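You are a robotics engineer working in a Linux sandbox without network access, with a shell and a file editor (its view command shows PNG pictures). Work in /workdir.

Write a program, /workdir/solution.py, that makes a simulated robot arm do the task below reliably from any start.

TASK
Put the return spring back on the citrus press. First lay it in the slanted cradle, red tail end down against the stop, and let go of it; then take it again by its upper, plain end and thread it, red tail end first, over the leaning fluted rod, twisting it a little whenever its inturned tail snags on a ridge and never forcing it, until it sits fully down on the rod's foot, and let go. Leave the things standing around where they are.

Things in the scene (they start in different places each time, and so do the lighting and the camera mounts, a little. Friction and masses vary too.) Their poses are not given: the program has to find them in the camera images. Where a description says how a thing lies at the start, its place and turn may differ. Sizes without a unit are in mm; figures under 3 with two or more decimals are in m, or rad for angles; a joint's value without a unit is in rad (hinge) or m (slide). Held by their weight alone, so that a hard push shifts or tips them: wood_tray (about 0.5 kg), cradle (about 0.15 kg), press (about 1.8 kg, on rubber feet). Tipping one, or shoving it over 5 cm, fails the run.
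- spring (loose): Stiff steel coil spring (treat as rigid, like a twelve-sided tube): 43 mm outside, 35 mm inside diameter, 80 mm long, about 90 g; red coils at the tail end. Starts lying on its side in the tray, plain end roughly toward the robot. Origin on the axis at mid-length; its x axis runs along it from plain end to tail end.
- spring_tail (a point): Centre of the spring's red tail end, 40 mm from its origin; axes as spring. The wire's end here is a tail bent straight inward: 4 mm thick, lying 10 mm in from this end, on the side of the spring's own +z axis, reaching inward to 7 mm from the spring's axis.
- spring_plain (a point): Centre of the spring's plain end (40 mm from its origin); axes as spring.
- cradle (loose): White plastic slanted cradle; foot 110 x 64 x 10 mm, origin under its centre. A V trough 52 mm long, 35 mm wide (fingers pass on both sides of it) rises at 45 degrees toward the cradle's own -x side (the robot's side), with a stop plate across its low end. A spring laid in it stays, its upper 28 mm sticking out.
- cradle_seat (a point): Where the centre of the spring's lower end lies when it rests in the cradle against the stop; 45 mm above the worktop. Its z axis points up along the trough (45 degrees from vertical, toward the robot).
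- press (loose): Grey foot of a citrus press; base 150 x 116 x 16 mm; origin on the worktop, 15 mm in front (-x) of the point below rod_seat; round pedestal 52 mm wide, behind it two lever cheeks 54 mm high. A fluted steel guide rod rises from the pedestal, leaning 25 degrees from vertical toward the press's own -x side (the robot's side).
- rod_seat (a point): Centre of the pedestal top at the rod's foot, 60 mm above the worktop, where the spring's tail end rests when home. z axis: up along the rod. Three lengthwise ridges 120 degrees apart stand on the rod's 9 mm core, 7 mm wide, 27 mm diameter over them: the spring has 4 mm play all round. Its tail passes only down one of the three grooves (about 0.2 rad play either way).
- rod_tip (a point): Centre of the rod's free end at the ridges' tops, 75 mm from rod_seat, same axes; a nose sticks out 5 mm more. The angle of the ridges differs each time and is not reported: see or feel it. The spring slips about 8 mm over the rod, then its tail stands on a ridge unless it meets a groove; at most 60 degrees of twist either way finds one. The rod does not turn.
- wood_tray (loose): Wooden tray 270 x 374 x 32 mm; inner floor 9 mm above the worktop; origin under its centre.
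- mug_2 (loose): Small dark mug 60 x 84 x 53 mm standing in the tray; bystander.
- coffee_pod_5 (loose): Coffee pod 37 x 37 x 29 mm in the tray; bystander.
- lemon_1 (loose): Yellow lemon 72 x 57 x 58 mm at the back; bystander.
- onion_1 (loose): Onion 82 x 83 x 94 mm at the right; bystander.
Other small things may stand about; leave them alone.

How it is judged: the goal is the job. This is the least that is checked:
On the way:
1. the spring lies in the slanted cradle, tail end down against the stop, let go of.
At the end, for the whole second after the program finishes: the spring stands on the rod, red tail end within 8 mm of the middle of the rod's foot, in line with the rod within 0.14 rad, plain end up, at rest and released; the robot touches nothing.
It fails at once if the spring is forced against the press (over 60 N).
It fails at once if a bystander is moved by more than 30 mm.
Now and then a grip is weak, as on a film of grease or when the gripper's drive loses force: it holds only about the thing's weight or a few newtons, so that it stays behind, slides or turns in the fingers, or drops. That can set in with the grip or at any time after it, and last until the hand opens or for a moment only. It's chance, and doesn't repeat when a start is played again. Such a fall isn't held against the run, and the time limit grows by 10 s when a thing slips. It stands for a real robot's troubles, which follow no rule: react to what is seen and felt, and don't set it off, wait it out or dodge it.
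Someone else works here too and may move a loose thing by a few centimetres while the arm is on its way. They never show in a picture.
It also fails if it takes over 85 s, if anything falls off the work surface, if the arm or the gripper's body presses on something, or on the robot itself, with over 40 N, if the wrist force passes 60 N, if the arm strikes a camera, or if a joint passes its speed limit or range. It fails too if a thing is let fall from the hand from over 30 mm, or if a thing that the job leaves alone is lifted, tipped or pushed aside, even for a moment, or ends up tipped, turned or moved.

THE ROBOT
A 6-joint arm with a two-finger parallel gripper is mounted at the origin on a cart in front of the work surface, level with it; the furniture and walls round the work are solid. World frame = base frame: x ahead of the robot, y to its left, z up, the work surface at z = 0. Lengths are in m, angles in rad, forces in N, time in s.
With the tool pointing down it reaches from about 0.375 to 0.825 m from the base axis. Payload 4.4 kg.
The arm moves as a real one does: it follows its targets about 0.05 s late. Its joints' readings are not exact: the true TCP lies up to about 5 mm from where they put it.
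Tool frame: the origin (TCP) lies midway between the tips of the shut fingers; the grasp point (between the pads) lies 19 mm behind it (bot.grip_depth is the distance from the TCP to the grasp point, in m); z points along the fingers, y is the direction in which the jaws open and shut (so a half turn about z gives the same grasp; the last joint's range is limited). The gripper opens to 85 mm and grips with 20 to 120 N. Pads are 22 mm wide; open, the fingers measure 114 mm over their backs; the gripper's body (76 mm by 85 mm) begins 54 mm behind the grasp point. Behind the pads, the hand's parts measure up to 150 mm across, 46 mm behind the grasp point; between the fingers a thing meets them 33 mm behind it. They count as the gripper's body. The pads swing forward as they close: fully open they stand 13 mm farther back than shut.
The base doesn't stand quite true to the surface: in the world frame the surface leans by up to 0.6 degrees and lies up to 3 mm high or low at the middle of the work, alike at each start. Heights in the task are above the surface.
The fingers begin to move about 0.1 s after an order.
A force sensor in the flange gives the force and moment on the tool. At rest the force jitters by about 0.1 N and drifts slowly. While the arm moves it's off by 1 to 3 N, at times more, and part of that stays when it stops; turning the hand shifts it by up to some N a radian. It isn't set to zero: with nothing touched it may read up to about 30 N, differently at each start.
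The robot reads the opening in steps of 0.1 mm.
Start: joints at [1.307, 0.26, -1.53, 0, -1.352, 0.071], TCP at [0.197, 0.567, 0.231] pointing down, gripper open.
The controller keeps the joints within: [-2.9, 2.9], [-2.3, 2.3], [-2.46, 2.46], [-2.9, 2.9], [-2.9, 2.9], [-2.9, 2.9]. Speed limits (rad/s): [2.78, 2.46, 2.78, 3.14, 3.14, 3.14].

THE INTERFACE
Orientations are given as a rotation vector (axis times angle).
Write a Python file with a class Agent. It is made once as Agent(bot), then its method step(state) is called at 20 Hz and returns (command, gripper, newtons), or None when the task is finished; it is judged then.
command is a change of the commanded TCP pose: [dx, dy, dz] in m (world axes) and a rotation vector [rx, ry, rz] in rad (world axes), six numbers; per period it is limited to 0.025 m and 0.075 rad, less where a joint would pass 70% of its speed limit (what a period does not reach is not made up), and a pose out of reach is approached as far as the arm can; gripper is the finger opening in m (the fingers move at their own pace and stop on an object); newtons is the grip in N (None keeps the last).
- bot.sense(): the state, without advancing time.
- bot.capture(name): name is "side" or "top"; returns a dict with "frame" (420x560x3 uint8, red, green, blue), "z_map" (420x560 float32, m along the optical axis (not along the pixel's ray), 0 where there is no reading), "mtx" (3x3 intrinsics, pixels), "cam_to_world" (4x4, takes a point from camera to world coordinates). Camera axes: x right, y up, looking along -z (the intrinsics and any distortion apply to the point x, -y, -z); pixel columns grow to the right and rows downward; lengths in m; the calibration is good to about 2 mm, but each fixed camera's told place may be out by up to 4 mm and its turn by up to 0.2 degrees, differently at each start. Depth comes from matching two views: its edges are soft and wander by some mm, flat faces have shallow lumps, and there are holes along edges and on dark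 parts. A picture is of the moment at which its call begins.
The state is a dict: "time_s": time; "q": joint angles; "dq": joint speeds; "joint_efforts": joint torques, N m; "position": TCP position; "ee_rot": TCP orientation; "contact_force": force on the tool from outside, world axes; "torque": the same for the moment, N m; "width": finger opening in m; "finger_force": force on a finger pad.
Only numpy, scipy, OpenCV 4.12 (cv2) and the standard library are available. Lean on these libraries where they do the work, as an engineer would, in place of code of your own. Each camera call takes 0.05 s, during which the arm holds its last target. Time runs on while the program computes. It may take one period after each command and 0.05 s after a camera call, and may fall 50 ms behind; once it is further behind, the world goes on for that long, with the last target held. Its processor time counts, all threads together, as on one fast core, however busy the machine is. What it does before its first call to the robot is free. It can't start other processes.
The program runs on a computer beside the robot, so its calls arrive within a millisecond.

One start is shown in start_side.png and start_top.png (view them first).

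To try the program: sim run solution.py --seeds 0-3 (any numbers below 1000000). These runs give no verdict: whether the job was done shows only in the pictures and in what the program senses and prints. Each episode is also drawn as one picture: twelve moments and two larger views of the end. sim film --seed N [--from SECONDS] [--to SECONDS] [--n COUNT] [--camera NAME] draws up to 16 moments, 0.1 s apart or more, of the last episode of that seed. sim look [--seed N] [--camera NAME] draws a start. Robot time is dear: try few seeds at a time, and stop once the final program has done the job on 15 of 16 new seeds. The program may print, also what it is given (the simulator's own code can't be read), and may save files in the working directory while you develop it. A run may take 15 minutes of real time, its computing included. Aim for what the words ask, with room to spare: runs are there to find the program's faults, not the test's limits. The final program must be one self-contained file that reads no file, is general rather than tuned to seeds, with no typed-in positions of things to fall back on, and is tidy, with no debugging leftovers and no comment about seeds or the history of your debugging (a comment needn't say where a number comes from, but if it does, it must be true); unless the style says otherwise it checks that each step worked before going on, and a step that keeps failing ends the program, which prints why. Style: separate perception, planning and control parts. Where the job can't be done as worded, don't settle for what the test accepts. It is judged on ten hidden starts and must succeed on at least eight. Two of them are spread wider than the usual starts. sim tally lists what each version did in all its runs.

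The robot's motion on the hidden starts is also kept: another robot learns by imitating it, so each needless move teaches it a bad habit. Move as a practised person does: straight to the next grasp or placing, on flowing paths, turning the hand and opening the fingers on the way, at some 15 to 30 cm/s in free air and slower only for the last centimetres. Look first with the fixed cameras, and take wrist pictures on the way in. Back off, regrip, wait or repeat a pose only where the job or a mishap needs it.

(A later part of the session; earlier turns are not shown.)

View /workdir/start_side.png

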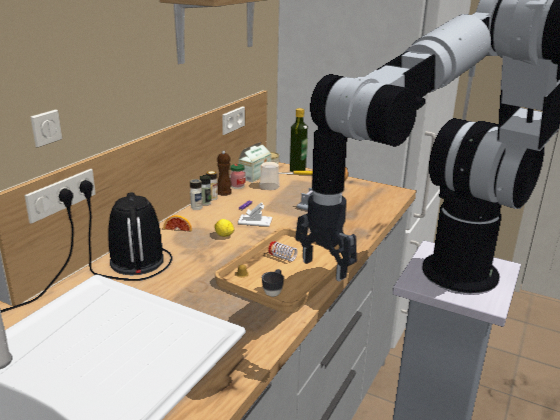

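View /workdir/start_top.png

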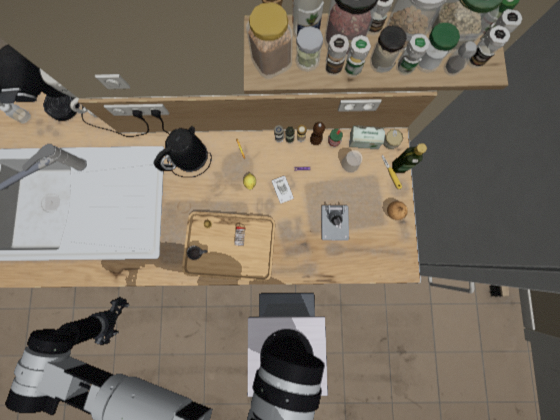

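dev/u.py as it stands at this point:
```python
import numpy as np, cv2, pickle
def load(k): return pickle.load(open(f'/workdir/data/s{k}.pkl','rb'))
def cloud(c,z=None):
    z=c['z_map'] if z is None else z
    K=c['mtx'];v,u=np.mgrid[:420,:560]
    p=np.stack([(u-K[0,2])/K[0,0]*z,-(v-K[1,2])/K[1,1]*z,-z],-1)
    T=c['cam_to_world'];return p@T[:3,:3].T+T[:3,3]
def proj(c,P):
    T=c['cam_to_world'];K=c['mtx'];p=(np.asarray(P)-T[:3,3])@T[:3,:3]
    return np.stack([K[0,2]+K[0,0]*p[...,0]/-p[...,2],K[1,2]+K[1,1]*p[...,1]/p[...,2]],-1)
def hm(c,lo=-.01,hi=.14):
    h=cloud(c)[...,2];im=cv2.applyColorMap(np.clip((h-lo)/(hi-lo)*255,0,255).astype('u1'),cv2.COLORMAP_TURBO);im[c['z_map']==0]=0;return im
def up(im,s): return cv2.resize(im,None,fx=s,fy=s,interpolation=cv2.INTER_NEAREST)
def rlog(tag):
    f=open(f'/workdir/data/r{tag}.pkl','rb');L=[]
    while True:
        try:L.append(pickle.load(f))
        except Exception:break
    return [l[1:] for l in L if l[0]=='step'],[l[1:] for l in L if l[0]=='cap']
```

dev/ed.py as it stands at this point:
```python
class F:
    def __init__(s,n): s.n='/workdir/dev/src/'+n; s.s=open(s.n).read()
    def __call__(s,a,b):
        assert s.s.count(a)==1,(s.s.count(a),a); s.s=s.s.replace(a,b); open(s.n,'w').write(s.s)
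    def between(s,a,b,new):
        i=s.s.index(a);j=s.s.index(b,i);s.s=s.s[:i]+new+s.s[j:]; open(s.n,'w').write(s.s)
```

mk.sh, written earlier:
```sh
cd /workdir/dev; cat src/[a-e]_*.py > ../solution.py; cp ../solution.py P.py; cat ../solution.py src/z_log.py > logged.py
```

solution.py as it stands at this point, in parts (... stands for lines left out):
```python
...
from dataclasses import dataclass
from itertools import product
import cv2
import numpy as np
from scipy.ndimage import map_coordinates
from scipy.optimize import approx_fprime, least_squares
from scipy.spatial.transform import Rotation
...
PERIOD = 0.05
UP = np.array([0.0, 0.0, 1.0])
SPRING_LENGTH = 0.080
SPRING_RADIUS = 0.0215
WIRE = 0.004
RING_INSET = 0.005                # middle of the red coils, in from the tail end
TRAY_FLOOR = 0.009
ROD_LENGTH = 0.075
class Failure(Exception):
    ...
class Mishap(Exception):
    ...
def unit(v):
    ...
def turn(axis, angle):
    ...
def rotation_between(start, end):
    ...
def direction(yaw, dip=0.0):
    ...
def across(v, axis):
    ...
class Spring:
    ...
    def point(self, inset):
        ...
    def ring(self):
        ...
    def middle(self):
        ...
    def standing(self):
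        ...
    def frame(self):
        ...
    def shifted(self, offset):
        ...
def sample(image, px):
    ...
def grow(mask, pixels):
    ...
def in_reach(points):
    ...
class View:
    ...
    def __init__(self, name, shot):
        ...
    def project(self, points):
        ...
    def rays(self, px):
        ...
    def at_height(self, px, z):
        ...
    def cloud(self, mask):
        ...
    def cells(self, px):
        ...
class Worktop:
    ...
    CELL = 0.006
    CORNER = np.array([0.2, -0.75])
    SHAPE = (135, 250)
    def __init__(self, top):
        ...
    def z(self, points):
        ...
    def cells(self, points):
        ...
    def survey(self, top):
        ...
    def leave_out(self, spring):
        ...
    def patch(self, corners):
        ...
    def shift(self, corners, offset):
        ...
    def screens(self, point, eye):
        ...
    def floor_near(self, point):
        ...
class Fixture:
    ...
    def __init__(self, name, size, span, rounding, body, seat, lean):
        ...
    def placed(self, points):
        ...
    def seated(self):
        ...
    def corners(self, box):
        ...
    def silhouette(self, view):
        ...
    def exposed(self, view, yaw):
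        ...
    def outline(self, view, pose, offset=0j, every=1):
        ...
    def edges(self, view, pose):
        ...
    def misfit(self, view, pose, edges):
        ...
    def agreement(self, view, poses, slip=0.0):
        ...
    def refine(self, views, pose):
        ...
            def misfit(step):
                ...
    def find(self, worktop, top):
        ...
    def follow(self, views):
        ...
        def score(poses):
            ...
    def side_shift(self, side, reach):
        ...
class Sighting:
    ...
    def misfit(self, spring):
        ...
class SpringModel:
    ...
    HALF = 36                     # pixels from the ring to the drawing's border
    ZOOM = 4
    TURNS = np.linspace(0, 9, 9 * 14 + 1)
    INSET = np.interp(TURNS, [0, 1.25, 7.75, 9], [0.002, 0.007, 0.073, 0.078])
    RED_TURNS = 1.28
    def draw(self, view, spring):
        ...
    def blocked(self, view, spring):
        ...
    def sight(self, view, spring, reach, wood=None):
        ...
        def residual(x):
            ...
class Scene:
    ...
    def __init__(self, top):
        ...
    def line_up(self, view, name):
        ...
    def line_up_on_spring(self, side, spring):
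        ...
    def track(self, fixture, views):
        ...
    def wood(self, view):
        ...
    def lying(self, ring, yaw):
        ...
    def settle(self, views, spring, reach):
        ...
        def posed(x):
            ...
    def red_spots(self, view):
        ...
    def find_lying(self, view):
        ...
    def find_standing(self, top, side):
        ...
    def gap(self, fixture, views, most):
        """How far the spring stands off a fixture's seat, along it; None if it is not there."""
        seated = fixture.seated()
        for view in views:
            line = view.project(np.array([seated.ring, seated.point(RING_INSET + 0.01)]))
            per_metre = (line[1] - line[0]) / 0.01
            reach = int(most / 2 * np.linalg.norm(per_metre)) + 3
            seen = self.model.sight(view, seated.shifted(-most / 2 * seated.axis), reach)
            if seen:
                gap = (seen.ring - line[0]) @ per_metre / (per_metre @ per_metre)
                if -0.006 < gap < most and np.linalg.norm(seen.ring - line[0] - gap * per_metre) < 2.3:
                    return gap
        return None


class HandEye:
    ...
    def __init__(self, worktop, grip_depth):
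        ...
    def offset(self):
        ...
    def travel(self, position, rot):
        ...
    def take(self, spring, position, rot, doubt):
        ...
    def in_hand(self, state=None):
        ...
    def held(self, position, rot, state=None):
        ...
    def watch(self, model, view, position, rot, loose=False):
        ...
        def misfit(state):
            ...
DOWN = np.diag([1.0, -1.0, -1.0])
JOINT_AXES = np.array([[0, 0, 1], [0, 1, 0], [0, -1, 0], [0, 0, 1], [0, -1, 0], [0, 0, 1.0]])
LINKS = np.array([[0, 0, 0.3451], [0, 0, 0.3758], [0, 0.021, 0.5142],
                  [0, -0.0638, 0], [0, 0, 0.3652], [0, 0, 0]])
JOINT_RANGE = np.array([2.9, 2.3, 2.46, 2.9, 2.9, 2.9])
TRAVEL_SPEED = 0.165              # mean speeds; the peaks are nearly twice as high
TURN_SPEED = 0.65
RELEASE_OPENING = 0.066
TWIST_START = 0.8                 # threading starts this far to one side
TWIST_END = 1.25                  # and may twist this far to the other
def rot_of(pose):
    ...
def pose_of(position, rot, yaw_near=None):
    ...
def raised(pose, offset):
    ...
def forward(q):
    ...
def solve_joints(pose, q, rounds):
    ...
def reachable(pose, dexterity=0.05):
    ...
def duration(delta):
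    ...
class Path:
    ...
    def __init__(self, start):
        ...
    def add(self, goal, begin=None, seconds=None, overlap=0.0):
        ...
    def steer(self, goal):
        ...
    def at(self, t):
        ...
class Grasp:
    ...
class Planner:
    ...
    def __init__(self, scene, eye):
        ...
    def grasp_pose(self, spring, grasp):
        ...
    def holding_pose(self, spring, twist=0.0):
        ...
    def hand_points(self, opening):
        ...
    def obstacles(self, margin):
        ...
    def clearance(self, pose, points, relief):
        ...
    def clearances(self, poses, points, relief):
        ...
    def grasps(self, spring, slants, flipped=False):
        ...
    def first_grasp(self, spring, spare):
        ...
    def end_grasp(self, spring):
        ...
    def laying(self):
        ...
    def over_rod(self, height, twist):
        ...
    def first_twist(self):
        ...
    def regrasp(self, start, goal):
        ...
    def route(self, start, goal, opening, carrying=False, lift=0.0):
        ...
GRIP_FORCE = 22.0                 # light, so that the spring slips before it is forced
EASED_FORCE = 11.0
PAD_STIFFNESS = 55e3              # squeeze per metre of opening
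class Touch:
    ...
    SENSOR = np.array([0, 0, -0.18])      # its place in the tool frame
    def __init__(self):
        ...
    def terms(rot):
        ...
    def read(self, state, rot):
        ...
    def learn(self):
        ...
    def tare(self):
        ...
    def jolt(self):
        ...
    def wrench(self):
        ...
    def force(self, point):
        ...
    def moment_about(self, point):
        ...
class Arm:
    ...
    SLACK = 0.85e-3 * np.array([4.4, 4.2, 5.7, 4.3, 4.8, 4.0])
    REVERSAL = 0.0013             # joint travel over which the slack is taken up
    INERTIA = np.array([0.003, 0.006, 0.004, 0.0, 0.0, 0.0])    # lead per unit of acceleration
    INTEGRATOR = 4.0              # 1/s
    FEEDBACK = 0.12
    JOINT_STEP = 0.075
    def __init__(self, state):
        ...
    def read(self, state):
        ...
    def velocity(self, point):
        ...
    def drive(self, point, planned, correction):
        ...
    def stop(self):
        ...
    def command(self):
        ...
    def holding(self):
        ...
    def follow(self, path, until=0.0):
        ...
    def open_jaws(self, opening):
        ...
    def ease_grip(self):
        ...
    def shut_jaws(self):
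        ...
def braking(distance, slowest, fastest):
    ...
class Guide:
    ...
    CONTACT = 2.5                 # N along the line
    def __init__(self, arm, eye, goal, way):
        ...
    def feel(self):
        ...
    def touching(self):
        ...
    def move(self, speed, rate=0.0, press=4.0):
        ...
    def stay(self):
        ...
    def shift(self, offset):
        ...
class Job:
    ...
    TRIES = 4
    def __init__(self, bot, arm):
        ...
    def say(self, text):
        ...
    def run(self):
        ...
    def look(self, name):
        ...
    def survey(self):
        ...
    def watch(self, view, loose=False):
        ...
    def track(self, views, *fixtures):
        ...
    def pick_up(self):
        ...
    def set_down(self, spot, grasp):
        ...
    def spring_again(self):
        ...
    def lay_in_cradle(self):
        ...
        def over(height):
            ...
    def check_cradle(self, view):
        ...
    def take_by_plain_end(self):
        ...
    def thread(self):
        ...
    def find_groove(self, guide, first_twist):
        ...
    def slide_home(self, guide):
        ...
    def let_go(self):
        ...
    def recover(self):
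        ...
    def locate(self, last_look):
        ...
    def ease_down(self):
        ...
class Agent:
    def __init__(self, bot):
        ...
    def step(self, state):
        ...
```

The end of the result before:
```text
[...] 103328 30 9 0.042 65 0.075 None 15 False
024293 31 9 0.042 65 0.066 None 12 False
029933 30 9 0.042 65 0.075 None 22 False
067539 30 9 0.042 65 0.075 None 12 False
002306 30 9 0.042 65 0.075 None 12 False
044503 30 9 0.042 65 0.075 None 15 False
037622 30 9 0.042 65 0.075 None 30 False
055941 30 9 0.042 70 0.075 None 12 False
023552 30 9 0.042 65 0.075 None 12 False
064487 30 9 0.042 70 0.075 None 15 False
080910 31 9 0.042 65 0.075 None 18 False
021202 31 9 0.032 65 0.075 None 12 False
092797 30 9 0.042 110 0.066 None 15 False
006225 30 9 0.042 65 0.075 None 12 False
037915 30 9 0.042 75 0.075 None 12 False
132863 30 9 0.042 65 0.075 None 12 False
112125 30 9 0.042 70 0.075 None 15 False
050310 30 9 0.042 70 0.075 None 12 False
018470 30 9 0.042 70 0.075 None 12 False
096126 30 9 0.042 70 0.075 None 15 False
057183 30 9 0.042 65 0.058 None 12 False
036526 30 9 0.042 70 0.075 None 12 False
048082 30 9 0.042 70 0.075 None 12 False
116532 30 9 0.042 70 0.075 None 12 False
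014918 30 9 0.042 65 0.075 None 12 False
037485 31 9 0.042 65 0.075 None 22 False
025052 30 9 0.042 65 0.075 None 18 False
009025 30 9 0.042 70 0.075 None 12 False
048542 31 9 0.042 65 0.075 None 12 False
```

```bash
cd /workdir/dev; cat > t30.py <<'E'
from u import *
from P import *
ims=[]
for tag in ('092797','021202','057183','024293'):
    log,caps=rlog(tag);c=caps[0][2];top=View('top',c);sc=Scene(top);sp=sc.find_lying(top)[0];sc.worktop.leave_out(sp);pl=Planner(sc,HandEye(sc.worktop,.019))
    i,j=sc.worktop.cells(sp.middle);r=pl.obstacles(0)[i-25:i+25,j-25:j+25][::-1,::-1];a=cv2.resize(cv2.applyColorMap(np.clip(r/.08*255,0,255).astype('u1'),cv2.COLORMAP_TURBO),(400,400),interpolation=0)
    u,w=proj(c,sp.middle);ims.append(np.vstack([a,cv2.resize(cv2.getRectSubPix(c['frame'][...,::-1].copy(),(70,70),(float(u),float(w))),(400,400),interpolation=cv2.INTER_CUBIC)]))
    for m,o in ((.018,.075),(.018,.066),(.012,.066),(.012,.058),(.006,.058),(0,.056)):
        print(tag,m,o,[round(1e3*pl.clearance(pl.grasp_pose(sp,Grasp(i,a,np.radians(s),o)),pl.hand_points(o),pl.obstacles(m))) for i,a in ((.042,.007),(.054,.009),(.032,.009)) for s in (65,75,90,110)])
cv2.imwrite('../b.png',np.hstack(ims))
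E
python3 t30.py
```

View /workdir/b.png

```text
092797 0.018 0.075 [-10, -9, -7, -9, -8, -7, -6, -7, -5, -7, -4, -6]
092797 0.018 0.066 [-10, -9, -6, -6, -7, -7, -6, -7, -5, -4, -3, -4]
092797 0.012 0.066 [-2, 0, -3, 18, 20, 21, 0, 20, -4, -1, -1, -4]
092797 0.012 0.058 [4, 19, 21, 18, 20, 21, 23, 20, 1, 4, 0, 20]
092797 0.006 0.058 [18, 19, 21, 18, 20, 21, 23, 20, 20, 21, 23, 20]
092797 0 0.056 [18, 19, 21, 18, 20, 21, 23, 20, 20, 21, 23, 20]
021202 0.018 0.075 [-8, -5, -3, -16, -22, -21, -28, -24, 9, 12, 23, 20]
021202 0.018 0.066 [-2, 1, 6, 18, -4, -29, -27, -26, 9, 15, 23, 20]
021202 0.012 0.066 [0, 11, 15, 18, 1, 5, 9, 20, 9, 15, 23, 20]
021202 0.012 0.058 [7, 13, 20, 18, 2, 5, 9, 20, 9, 15, 23, 20]
021202 0.006 0.058 [10, 13, 21, 18, 20, 21, 23, 20, 15, 21, 23, 20]
021202 0 0.056 [15, 19, 21, 18, 20, 21, 23, 20, 20, 21, 23, 20]
057183 0.018 0.075 [-38, -37, -35, -38, -36, -32, -33, -35, -36, -35, -33, -32]
057183 0.018 0.066 [-31, -37, -33, -35, -31, -32, -31, -35, -34, -33, -31, -30]
057183 0.012 0.066 [-17, -28, -18, -25, -22, -23, -16, -27, -20, -19, -16, -19]
057183 0.012 0.058 [7, 10, -18, 14, 16, -13, -16, 11, 3, 5, -16, 9]
057183 0.006 0.058 [18, 19, 19, 18, 20, 21, 20, 19, 19, 19, 23, 20]
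057183 0 0.056 [18, 19, 21, 18, 20, 21, 23, 20, 20, 21, 23, 20]
024293 0.018 0.075 [-31, -31, -34, -29, -35, -34, -32, -31, -9, -5, -26, -22]
024293 0.018 0.066 [-19, -31, -28, -27, -35, -29, -26, -29, -4, -16, -14, -22]
024293 0.012 0.066 [4, -18, -16, -19, -29, -25, -14, -21, 2, 5, 10, -9]
024293 0.012 0.058 [4, 7, -15, -7, -12, -12, -13, -8, 2, 12, 19, 20]
024293 0.006 0.058 [13, 10, 17, 18, 15, 17, 23, 20, 12, 12, 23, 20]
024293 0 0.056 [18, 19, 21, 18, 20, 21, 23, 20, 20, 17, 23, 20]
```

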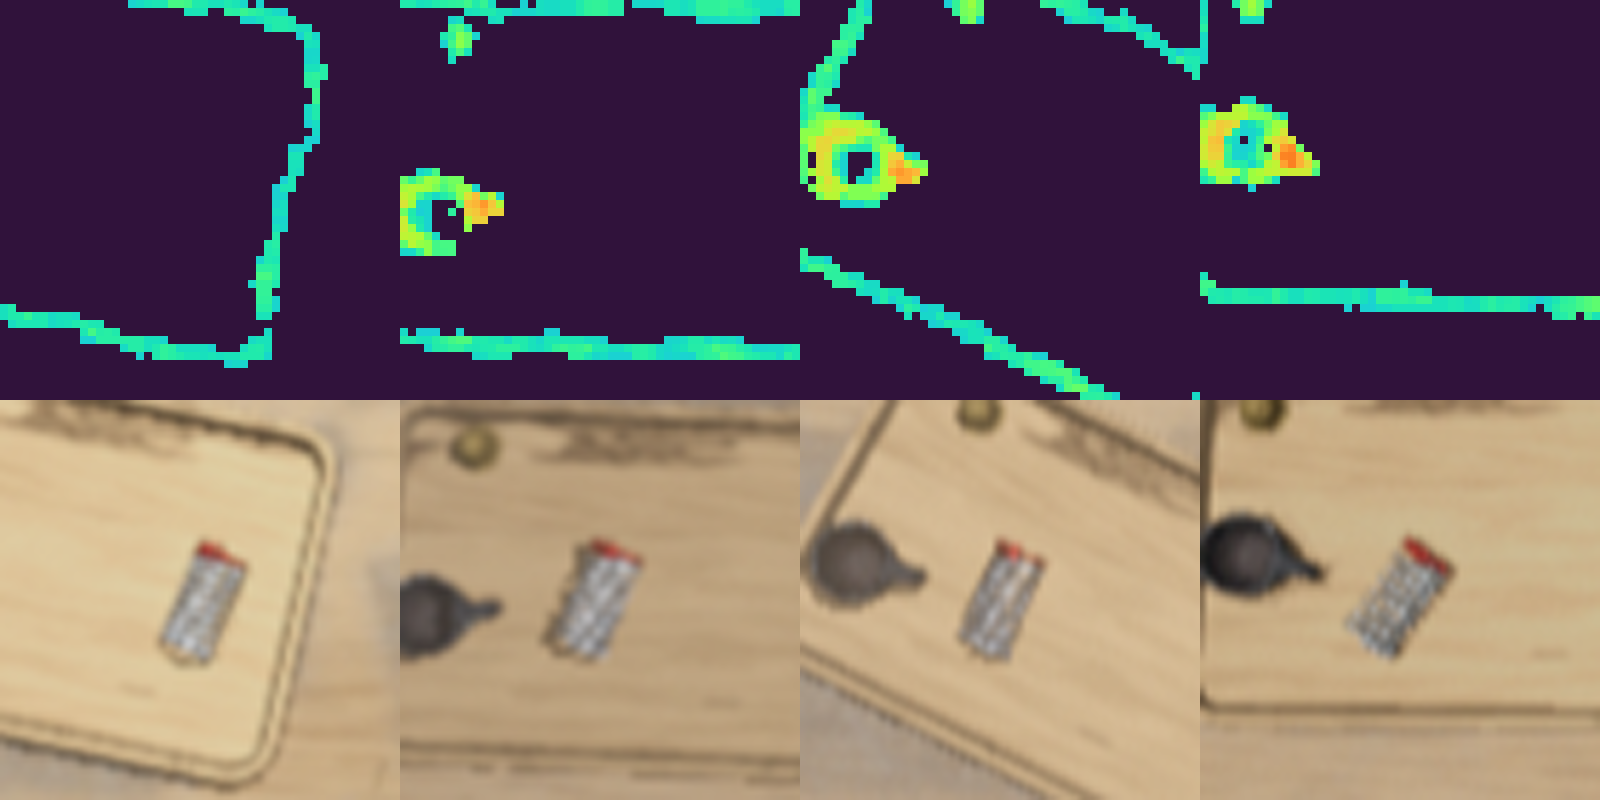

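```bash
cd /workdir/dev; cat > e27.py <<'E'
from ed import F
f=F('c_plan.py')
f('''        for grasp in self.grasps(spring, (25, 35, 45) if spring.standing else (65, 70, 75, 82, 90, 100, 110, 55)):
            if reachable(self.grasp_pose(seated, grasp)):
                return grasp, None
''','''        for slants in [(25, 35, 45)] if spring.standing else [(65, 70, 75, 82, 90), (100, 110, 55)]:
            for grasp in self.grasps(spring, slants):
                if reachable(self.grasp_pose(seated, grasp)):
                    return grasp, None
''')
f=F('b_per.py')
f('''swivel between them.
    """
''','''swivel between them.
    """
    USUAL_OFFSET = 0.004          # along y; about the mean of what the filter finds on this arm
''')
f("np.r_[0, 0, worktop.z(worktop.middle), 0, 0, 0]","np.r_[0, self.USUAL_OFFSET, worktop.z(worktop.middle), 0, 0, 0]")
E
python3 e27.py; sh mk.sh; cd ..; sim run dev/inject.py --seeds 23,25,27 | grep -v -e printed: -e 'gap .* None None' -e ' touch to_go 6' -e watch
```

```text
seed 23: ran (30.17 s, 0.17 s of it while the program computed)
  peaks (forces smoothed over 0.04 s; joint_speed as a share of its limit): {'wrist_N': 17.34, 'joint_speed': 0.48}; upsets: ['cradle was moved 27 mm at 12.5 s']
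    LOG 116532
       grasp [0.553 0.27  0.034] [0.852 0.524 0.   ] 0.042 70 0.075 False None
       INJECT 5.7 [0.52  0.156 0.159]
      6.4 s: the spring has slipped out of the fingers
       grasp [0.509 0.154 0.033] [ 0.957  0.291 -0.   ] 0.042 75 0.075 False None
     13.7 s: the cradle has been moved
       gap cradle -0.1 [0.1 0.1] [ 528.1 -279.9  275. ] {'spring': [0.1, 1.4], 'press': [-0.7, 1.2], 'cradle': [-0.8, 0.8]}
       grasp [ 0.557 -0.272  0.045] [ 0.684  0.196 -0.702] 0.065 12 0.066 False ()
     17.6 s: the spring lies in the cradle
       27.7 touch to_go 0.1 push 3.4 aside [0.7 0.7]
       gap press -3.2 [-0.8 -1.4] [ 573.3 -103.6  180.1] {'spring': [0.1, 1.4], 'press': [-0.8, 1.2], 'cradle': [-0.8, 0.8]}
     28.8 s: the spring sits on the rod's foot
seed 25: ran (35.58 s, 0.17 s of it while the program computed)
  peaks (forces smoothed over 0.04 s; joint_speed as a share of its limit): {'wrist_N': 19.18, 'joint_speed': 0.48}
    LOG 009025
       grasp [0.607 0.196 0.034] [1.    0.004 0.   ] 0.042 70 0.075 False None
       gap cradle -0.2 [0.3 0.3] [ 492.4 -289.3  -52.7] {'spring': [-1.1, 0.8], 'press': [-0.7, 0.7], 'cradle': [-0.0, 0.8]}
       grasp [ 0.522 -0.291  0.046] [ 0.707 -0.035 -0.706] 0.065 12 0.066 False ()
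     11.4 s: the spring lies in the cradle
       INJECT 12.7 [ 0.503 -0.231  0.157]
     13.4 s: the spring has slipped out of the fingers
       grasp [ 0.49  -0.197  0.023] [ 0.726  0.687 -0.   ] 0.032 90 0.058 False None
       23.1 touch to_go 1.2 push 3.6 aside [0. 0.]
       gap cradle -1.5 [ 0.4 -0.1] [ 493.1 -290.1   37.1] {'spring': [-1.1, 0.8], 'press': [-0.6, 0.6], 'cradle': [-0.1, 0.8]}
       grasp [ 0.523 -0.289  0.046] [ 0.708  0.029 -0.706] 0.065 12 0.066 False ()
     25.6 s: the spring lies in the cradle
       33.2 touch to_go -2.0 push 9.2 aside [ 0.4 -0.6]
       gap press -3.8 [-1.  -1.5] [ 590.7 -113.3   38.9] {'spring': [-1.1, 0.8], 'press': [-0.7, 0.6], 'cradle': [-0.1, 0.8]}
     34.2 s: the spring sits on the rod's foot
seed 27: ran (10.6 s, 0.25 s of it while the program computed)
  peaks (forces smoothed over 0.04 s; joint_speed as a share of its limit): {'wrist_N': 13.17, 'joint_speed': 0.52}; upsets: ['cradle was moved 32 mm at 4.6 s']
    LOG 025052
       grasp [0.516 0.263 0.035] [ 0.947 -0.321  0.   ] 0.042 65 0.075 False None
       INJECT 5.2 [0.52  0.134 0.081]
      5.8 s: the cradle has been moved
      5.9 s: the spring has slipped out of the fingers
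    Stopped: the spring cannot be grasped where it lies: no room, or out of reach
seed 23 drawn, picture: /workdir/pics/film_72_23.png
seed 25 drawn, picture: /workdir/pics/film_72_25.png
seed 27 drawn, picture: /workdir/pics/film_72_27.png
3 run
```

```bash
cd /workdir/dev; python3 - <<'E'
from ed import F
f=F('b_per.py')
f("if -0.006 < gap < most and","if -0.008 < gap < most and")
f("gap * per_metre) < 2.3:","gap * per_metre) < 2.8:")
E
sh mk.sh; cat logged.py - > detour.py <<'E'

_gr=Planner.grasps;N=[0]
def grasps(s,sp,sl,fl=False):
    if fl: N[0]=1
    return _gr(s,sp,sl,fl) if N[0] else []
Planner.grasps=grasps
E
cd ..; sim run dev/detour.py --seeds 28 | grep -v -e printed: -e 'gap .* None None' -e ' touch to_go 6' -e watch
awk 'length>120{print FILENAME": "FNR": "length}' solution.py; python3 - <<'E'
import re,collections
s=open('/workdir/solution.py').read();c=collections.Counter(re.findall(r'[A-Za-z_]\w*',s))
defs=set(re.findall(r'def (\w+)',s))|set(re.findall(r'self\.(\w+)',s))|set(re.findall(r'^\s*([A-Z_]+) =',s,re.M))|set(re.findall(r'import (\w+)',s))
print([d for d in defs if c[d]<2]); print([ (d,c[d]) for d in defs if c[d]==2])
E
```

```bash
cd /workdir; cat dev/src/e_job.py
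```

```text
seed 28: ran (28.93 s, 0.18 s of it while the program computed)
  peaks (forces smoothed over 0.04 s; joint_speed as a share of its limit): {'wrist_N': 26.64, 'joint_speed': 0.48}
    LOG 080910
       grasp [0.482 0.301 0.032] [ 0.718 -0.696 -0.   ] 0.042 90 0.075 True Spring(tail=array([0.493, 0.326, 0.032]), axis=array([ 0.997, -0.073, -0.   ]))
      3.6 s: the spring lies awkwardly and is set down elsewhere
       grasp [0.493 0.332 0.032] [ 0.999 -0.052 -0.   ] 0.042 65 0.075 False None
       gap cradle -0.6 [0.2 0.1] [578.6  37.6  78.7] {'spring': [-0.5, 0.8], 'press': [0.4, 0.1], 'cradle': [0.6, 0.3]}
       grasp [0.608 0.04  0.045] [ 0.707  0.061 -0.704] 0.065 15 0.066 False ()
     18.9 s: the spring lies in the cradle
       26.5 touch to_go -0.2 push 22.1 aside [1.  2.7]
       gap press -0.9 [ 0.1 -0.2] [ 564.1 -248.5  185.4] {'spring': [-0.5, 0.8], 'press': [0.4, 0.1], 'cradle': [0.6, 0.3]}
     27.5 s: the spring sits on the rod's foot
seed 28 drawn, picture: /workdir/pics/film_73_28.png
1 run
solution.py: 1579: 121
['numpy']
[('GRIP_FORCE', 2), ('steer', 2), ('TURN_SPEED', 2), ('TRAVEL_SPEED', 2), ('SLACK', 2), ('local_seat', 2), ('map_coordinates', 2), ('line_up_on_spring', 2), ('SENSOR', 2), ('REVERSAL', 2), ('LINKS', 2), ('RED_TURNS', 2), ('seat_lean', 2), ('tare', 2), ('product', 2), ('draw', 2), ('locate', 2), ('leave_out', 2), ('first_grasp', 2), ('CONTACT', 2), ('INERTIA', 2), ('cloud', 2), ('blocked', 2), ('set_down', 2), ('spring_again', 2), ('regrasp', 2), ('screens', 2), ('side_shift', 2), ('USUAL_OFFSET', 2), ('JOINT_STEP', 2), ('moment_about', 2), ('INTEGRATOR', 2), ('find_standing', 2), ('drive', 2), ('ease_down', 2), ('jolt', 2), ('INSET', 2), ('velocity', 2), ('side_eye', 2)]
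```

```text
# ======================================================================================
# The job
# ======================================================================================

class Job:
    """The steps are generators that return the next step; each `yield` is one control period."""
    TRIES = 4

    def __init__(self, bot, arm):
        self.bot, self.arm = bot, arm
        self.spring = None        # where it was last seen, while not in the hand
        self.spare = None         # where it lay at first: a free spot
        self.detours = 0
        self.laid = False         # it has lain against the cradle's stop, let go of

    def say(self, text):
        print(f"{self.arm.time:5.1f} s: {text}")

    def run(self):
        self.survey()
        step, mishaps = self.pick_up, {}
        while step:
            try:
                step = yield from step()
            except Mishap as mishap:
                self.say(mishap)
                mishaps[step] = mishaps.get(step, 0) + 1
                if mishaps[step] >= self.TRIES:
                    raise Failure(f"{step.__name__} went wrong {self.TRIES} times, last: {mishap}")
                self.arm.stop()
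                step = self.recover
        self.say("the spring sits on the rod's foot")

    # ---- looking

    def look(self, name):
        """A picture, which remembers where the hand was at that moment."""
        state = self.bot.sense()
        view = View(name, self.bot.capture(name))
        view.hand = state["position"], Rotation.from_rotvec(state["ee_rot"]).as_matrix()
        return view

    def survey(self):
        top, side = self.look("top"), self.look("side")
        self.scene = Scene(top)
        self.eye = HandEye(self.scene.worktop, self.bot.grip_depth)
        self.plan = Planner(self.scene, self.eye)
        found = self.scene.find_lying(top)
        if not found:
            raise Failure("the spring is not to be seen")
        self.spring = self.spare = found[0]
        self.scene.worktop.leave_out(self.spring)
        self.scene.line_up_on_spring(side, self.spring)
        self.side_eye = side.eye

    def watch(self, view, loose=False):
        slip = self.eye.watch(self.scene.model, view, *view.hand, loose)
        if slip and slip > 0.003:
            self.say(f"the spring has slipped {1000 * slip:.0f} mm in the fingers")
        return slip or 0.0

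    def track(self, views, *fixtures):
        """Update the fixtures' poses, leaving the side view lined up on the last of them."""
        for fixture in fixtures:
            if self.scene.track(fixture, views):
                self.say(f"the {fixture.name} has been moved")

    # ---- the steps

    def pick_up(self):
        arm, plan, scene = self.arm, self.plan, self.scene
        for height in (0.07, 0.05, 0.05, 0.05):
            grasp, spot = plan.first_grasp(self.spring, self.spare)
            pose = plan.grasp_pose(self.spring, grasp)
            arm.opening = grasp.opening
            path = plan.route(arm.target, raised(pose, height * UP), grasp.opening)
            path.add(pose, seconds=1.2 if grasp.opening > 0.06 else 2.2, overlap=0.5)
            yield from arm.follow(path, until=0.7)
            before, self.spring = self.spring, self.spring_again()
            if np.linalg.norm(self.spring.middle - before.middle) < 0.010 and self.spring.axis @ before.axis > 0.97:
                break
            self.say("the spring has been moved")
        else:
            raise Mishap("the spring does not stay where it is")
        path.steer(plan.grasp_pose(self.spring, grasp))
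        yield from arm.follow(path, until=0.05)
        yield from arm.shut_jaws()
        self.eye.take(self.spring, arm.position, arm.rot, 0.002)
        if spot:
            yield from self.set_down(spot, grasp)
            return self.recover
        top, side = self.look("top"), self.look("side")
        self.watch(top)
        self.track([top, side], scene.press, scene.cradle)
        return self.lay_in_cradle

    def set_down(self, spot, grasp):
        """Bring a spring that lay awkwardly to where it can be grasped for the cradle."""
        arm, plan = self.arm, self.plan
        self.detours += 1
        if self.detours > 2:
            raise Failure("the spring keeps coming to lie awkwardly")
        self.say("the spring lies awkwardly and is set down elsewhere")
        path = plan.route(arm.target, plan.grasp_pose(spot.shifted(0.05 * UP), grasp), arm.width,
                          carrying=True, lift=0.05)
        path.add(plan.grasp_pose(spot.shifted(0.007 * UP), grasp), seconds=1.0, overlap=0.4)
        yield from arm.follow(path)
        yield from arm.open_jaws(grasp.opening)

    def spring_again(self):
        """Where the loose spring is now, just before the fingers go down round it."""
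        if self.spring.standing:
            return self.spring
        scene, views = self.scene, []
        from_side = scene.shifts and not scene.worktop.screens(self.spring.ring - 0.012 * UP, self.side_eye)
        for name in ("side", "top") if from_side else ("top",):
            views.append(scene.line_up(self.look(name), "spring"))
            found = scene.settle(views[-1:], self.spring, 3)
            if found and np.linalg.norm(found[0].ring - self.spring.ring) < 0.006:
                return self.spring
        found = scene.find_lying(views[0]) or scene.find_lying(views[-1])
        if not found:             # hidden by the arm; the jaws will tell whether it is there
            return self.spring
        return (scene.settle(views, found[0], 3) or found)[0]

    def lay_in_cradle(self):
        arm, plan, scene = self.arm, self.plan, self.scene

        def over(height):
            return plan.holding_pose(plan.laying().shifted(height * UP))

        for lift in (0.04, 0.0, 0.0, 0.0):
            path = plan.route(arm.target, over(0.04), arm.width, carrying=True, lift=lift)
            yield from arm.follow(path, until=0.3)
            side = self.look("side")
            self.track([side], scene.cradle)
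            self.watch(side)
            if np.linalg.norm((over(0.04) - path.goal) * [1, 1, 1, 0.05, 0.05, 0.05]) < 0.012:
                break
        else:
            raise Mishap("the spring cannot be brought over the cradle")
        path.add(over(0.008), begin=path.now, seconds=0.85)
        yield from arm.follow(path, until=0.5)
        arm.ease_grip()
        yield from arm.follow(path, until=0.2)

        guide = Guide(arm, self.eye, plan.laying(), -UP)
        for _ in range(80):
            if guide.touching or guide.to_go < 0.0007:
                break
            yield from guide.move(braking(guide.to_go - 0.004, 0.007, 0.025))
        if guide.to_go > 0.008:
            raise Mishap("the spring does not go down into the cradle")
        arm.stop()
        yield from arm.open_jaws(RELEASE_OPENING)

        self.spring, self.laid = scene.cradle.seated(), False
        self.check_cradle(self.look("side"))
        return self.take_by_plain_end

    def check_cradle(self, view):
        """Whether the spring shows in the cradle; notes if it lies against the stop."""
        seated = self.scene.cradle.seated()
        gap = self.scene.gap(self.scene.cradle, [self.scene.line_up(view, "cradle")], 0.03)
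        if gap is not None:
            self.laid = gap < 0.004
            self.spring = seated if self.laid else seated.shifted(-gap * seated.axis)
        return gap is not None

    def take_by_plain_end(self):
        arm, plan, scene = self.arm, self.plan, self.scene
        grasp = plan.end_grasp(self.spring)
        pose = plan.grasp_pose(self.spring, grasp)
        arm.opening = grasp.opening
        if np.linalg.norm(pose[:3] - arm.target[:3]) < 0.05:
            path = plan.regrasp(arm.target, pose)
        else:
            path = plan.route(arm.target, raised(pose, -0.05 * rot_of(pose)[:, 2]), grasp.opening)
            path.add(pose, seconds=1.0, overlap=0.4)
        yield from arm.follow(path, until=0.05)
        if not (self.laid or self.check_cradle(self.look("side")) or self.check_cradle(self.look("top"))):
            raise Mishap("the spring is not in the cradle")
        self.say("the spring lies in the cradle" + ("" if self.laid else ", but not against the stop"))
        yield from arm.shut_jaws()
        self.eye.take(self.spring, arm.position, arm.rot, 0.0015)
        top, side = self.look("top"), self.look("side")
        self.track([top, side], scene.press, scene.cradle)
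        self.watch(top)
        self.watch(side)
        return self.thread if self.laid else self.lay_in_cradle

    def thread(self):
        arm, plan, scene = self.arm, self.plan, self.scene
        twist = plan.first_twist()
        if twist is None:
            raise Failure("the rod is out of reach")
        for lift in (0.03, 0.0, 0.0, 0.0):
            path = plan.route(arm.target, plan.over_rod(0.028, twist), arm.width, carrying=True, lift=lift)
            yield from arm.follow(path, until=0.3)
            top, side = self.look("top"), self.look("side")
            self.track([top, side], scene.press)
            if self.watch(side) > 0.005:
                return self.lay_in_cradle
            self.watch(top)
            if np.linalg.norm((plan.over_rod(0.028, twist) - path.goal) * [1, 1, 1, 0.05, 0.05, 0.05]) < 0.012:
                break
        else:
            raise Mishap("the spring cannot be brought over the rod")
        path.add(plan.over_rod(0.008, twist), begin=path.now, seconds=0.75)
        yield from arm.follow(path, until=0.2)

        home = scene.press.seated()
        guide = Guide(arm, self.eye, home, home.axis)
        yield from self.find_groove(guide, twist)
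        yield from self.slide_home(guide)
        arm.stop()
        return self.let_go

    def find_groove(self, guide, first_twist):
        """Ease the spring over the rod's tip, twisting while its tail stands on a ridge."""
        arm, axis = self.arm, guide.way
        untwisted, sense = rot_of(self.plan.over_rod(0, 0)), -np.sign(first_twist)
        snag, rim, sweeps = None, np.zeros(3), 0
        deadline = arm.time + 16
        while arm.time < deadline and sweeps < 2:
            depth = ROD_LENGTH - guide.to_go
            if guide.touching:
                snag = depth
            if snag is not None and depth > snag + 0.001:
                snag = None
            if snag is None:
                if depth > 0.0125:
                    self.watch(self.scene.line_up(self.look("side"), "press"), loose=True)
                    guide.stay()
                    if ROD_LENGTH - guide.to_go > 0.0105:
                        return
                yield from guide.move(braking(-0.003 - depth, 0.008 if depth < 0.005 else 0.006, 0.025))
            elif snag < -0.004:
                raise Mishap("the spring has met something above the rod")
            elif snag < 0.004:
                # The end coil stands on the rod: the moment tells on which side.
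                if guide.touching:
                    rim = 0.8 * rim + np.cross(guide.arm.touch.moment_about(guide.point), axis)
                    guide.shift(0.0003 * unit(rim))
                yield from guide.move(0.004, press=6.0)
            else:
                if sense * (rotation_between(untwisted, arm.rot) @ axis) > TWIST_END:
                    sense, sweeps = -sense, sweeps + 1
                speed = 0.0 if abs(guide.rate) < 0.39 else 0.003 if depth < snag + 0.0002 else 0.007
                yield from guide.move(speed, 0.4 * sense)
        raise Mishap("the tail finds no groove")

    def slide_home(self, guide):
        """Down the rod to its foot; only at a creep once the spring may have slid ahead of the hand."""
        arm, scene = self.arm, self.scene
        arm.ease_grip()
        fastest, next_look, deadline = 0.06, 0.0, arm.time + 9
        while not (guide.push > 4.0 and guide.to_go < 0.008) and guide.to_go > -0.004:
            if arm.time > deadline:
                raise Mishap("the spring sticks on the rod")
            if arm.squeeze < 3.0 or guide.push > 8.0:
                fastest = 0.012
                if arm.time > next_look:
                    next_look = arm.time + 0.3
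                    arm.stop()
                    yield
                    if scene.gap(scene.press, [scene.line_up(self.look("side"), "press")], 0.005) is not None:
                        return
            yield from guide.move(braking(guide.to_go - 0.005, 0.009, fastest), press=10.0)

    def let_go(self):
        arm, scene = self.arm, self.scene
        yield from arm.open_jaws(RELEASE_OPENING)
        yield from arm.follow(Path(arm.target).add(raised(arm.target, -0.06 * scene.press.seated().axis)))
        views = [self.look("side"), self.look("top")]
        self.track(views, scene.press)
        gap = scene.gap(scene.press, views, 0.07)
        if gap is None or gap > 0.005:
            raise Mishap("the spring is not down on the rod's foot")

    # ---- after a mishap

    def recover(self):
        """Get clear, find out where the spring is and go on from there."""
        arm, scene = self.arm, self.scene
        if arm.holding():
            held, home = self.eye.held(arm.position, arm.rot), scene.press.seated()
            depth = ROD_LENGTH + (held.tail - home.tail) @ home.axis
            at_rod = depth > -0.02 and np.linalg.norm(across(held.tail - home.tail, home.axis)) < 0.025
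            if at_rod and depth > 0.05:
                return self.let_go
            arm.opening = 0.0
            away = -(depth + 0.03) * home.axis if at_rod else 0.04 * UP
            yield from arm.follow(Path(arm.target).add(raised(arm.target, away)))
            return self.lay_in_cradle

        if arm.gripping:
            yield from arm.open_jaws(RELEASE_OPENING)
        path = Path(arm.target)
        yield from arm.follow(path.add(raised(arm.target, -np.clip(0.16 - arm.target[2], 0.02, 0.055) * arm.rot[:, 2])))
        bearing = np.arctan2(arm.target[1], arm.target[0])
        inward = -0.5 if bearing > 0.25 else 0.5
        for swing in (None, inward, -inward):
            if swing:
                spot = 0.5 * direction(np.clip(bearing + swing, -0.8, 1.0)) + 0.22 * UP
                yield from arm.follow(self.plan.route(arm.target, np.r_[spot, bearing, -0.3, 0], arm.opening))
            step = yield from self.locate(last_look=swing == -inward)
            if step:
                return None if step == self.let_go else step
        raise Failure("the spring is lost")

    def locate(self, last_look):
        """Find the spring at rest; returns the step that takes it from there.

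        The side camera alone places a lying spring poorly, so it serves only at the last look.
        """
        scene, last = self.scene, None
        for _ in range(12):
            top, side = self.look("top"), self.look("side")
            self.track([top, side], scene.cradle, scene.press)
            gap = scene.gap(scene.press, [side], 0.075)
            if gap is not None:
                self.spring = scene.press.seated().shifted(-gap * scene.press.seated().axis)
                step = self.let_go if gap < 0.005 else self.ease_down
            elif self.check_cradle(side) or self.check_cradle(top):
                step = self.take_by_plain_end
            else:
                found = [scene.find_lying(top) or (last_look and scene.find_lying(side)), scene.find_standing(top, side)]
                if not any(found):
                    if last is None:
                        return None
                    continue
                self.spring, step = max(filter(None, found), key=lambda f: f[1])[0], self.pick_up
            if last is not None and np.linalg.norm(self.spring.tail - last.tail) < 0.003:
                return step
            last = self.spring
            yield
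        return None

    def ease_down(self):
        """The spring hangs part-way down the rod: take it again and go on threading."""
        arm, plan = self.arm, self.plan
        grasp = plan.end_grasp(self.spring)
        pose = plan.grasp_pose(self.spring, grasp)
        path = plan.route(arm.target, raised(pose, -0.045 * rot_of(pose)[:, 2]), grasp.opening)
        yield from arm.follow(path.add(pose, seconds=1.0, overlap=0.4))
        yield from arm.shut_jaws()
        self.eye.take(self.spring, arm.position, arm.rot, 0.003)
        home = self.scene.press.seated()
        guide = Guide(arm, self.eye, home, home.axis)
        yield from self.find_groove(guide, TWIST_START)
        yield from self.slide_home(guide)
        arm.stop()
        return self.let_go


class Agent:
    def __init__(self, bot):
        self.arm = Arm(bot.sense())
        self.steps = Job(bot, self.arm).run()

    def step(self, state):
        self.arm.read(state)
        try:
            next(self.steps)
        except StopIteration:
            return None
        except Failure as reason:
            print("Stopped:", reason)
            return None
        return self.arm.command()
```

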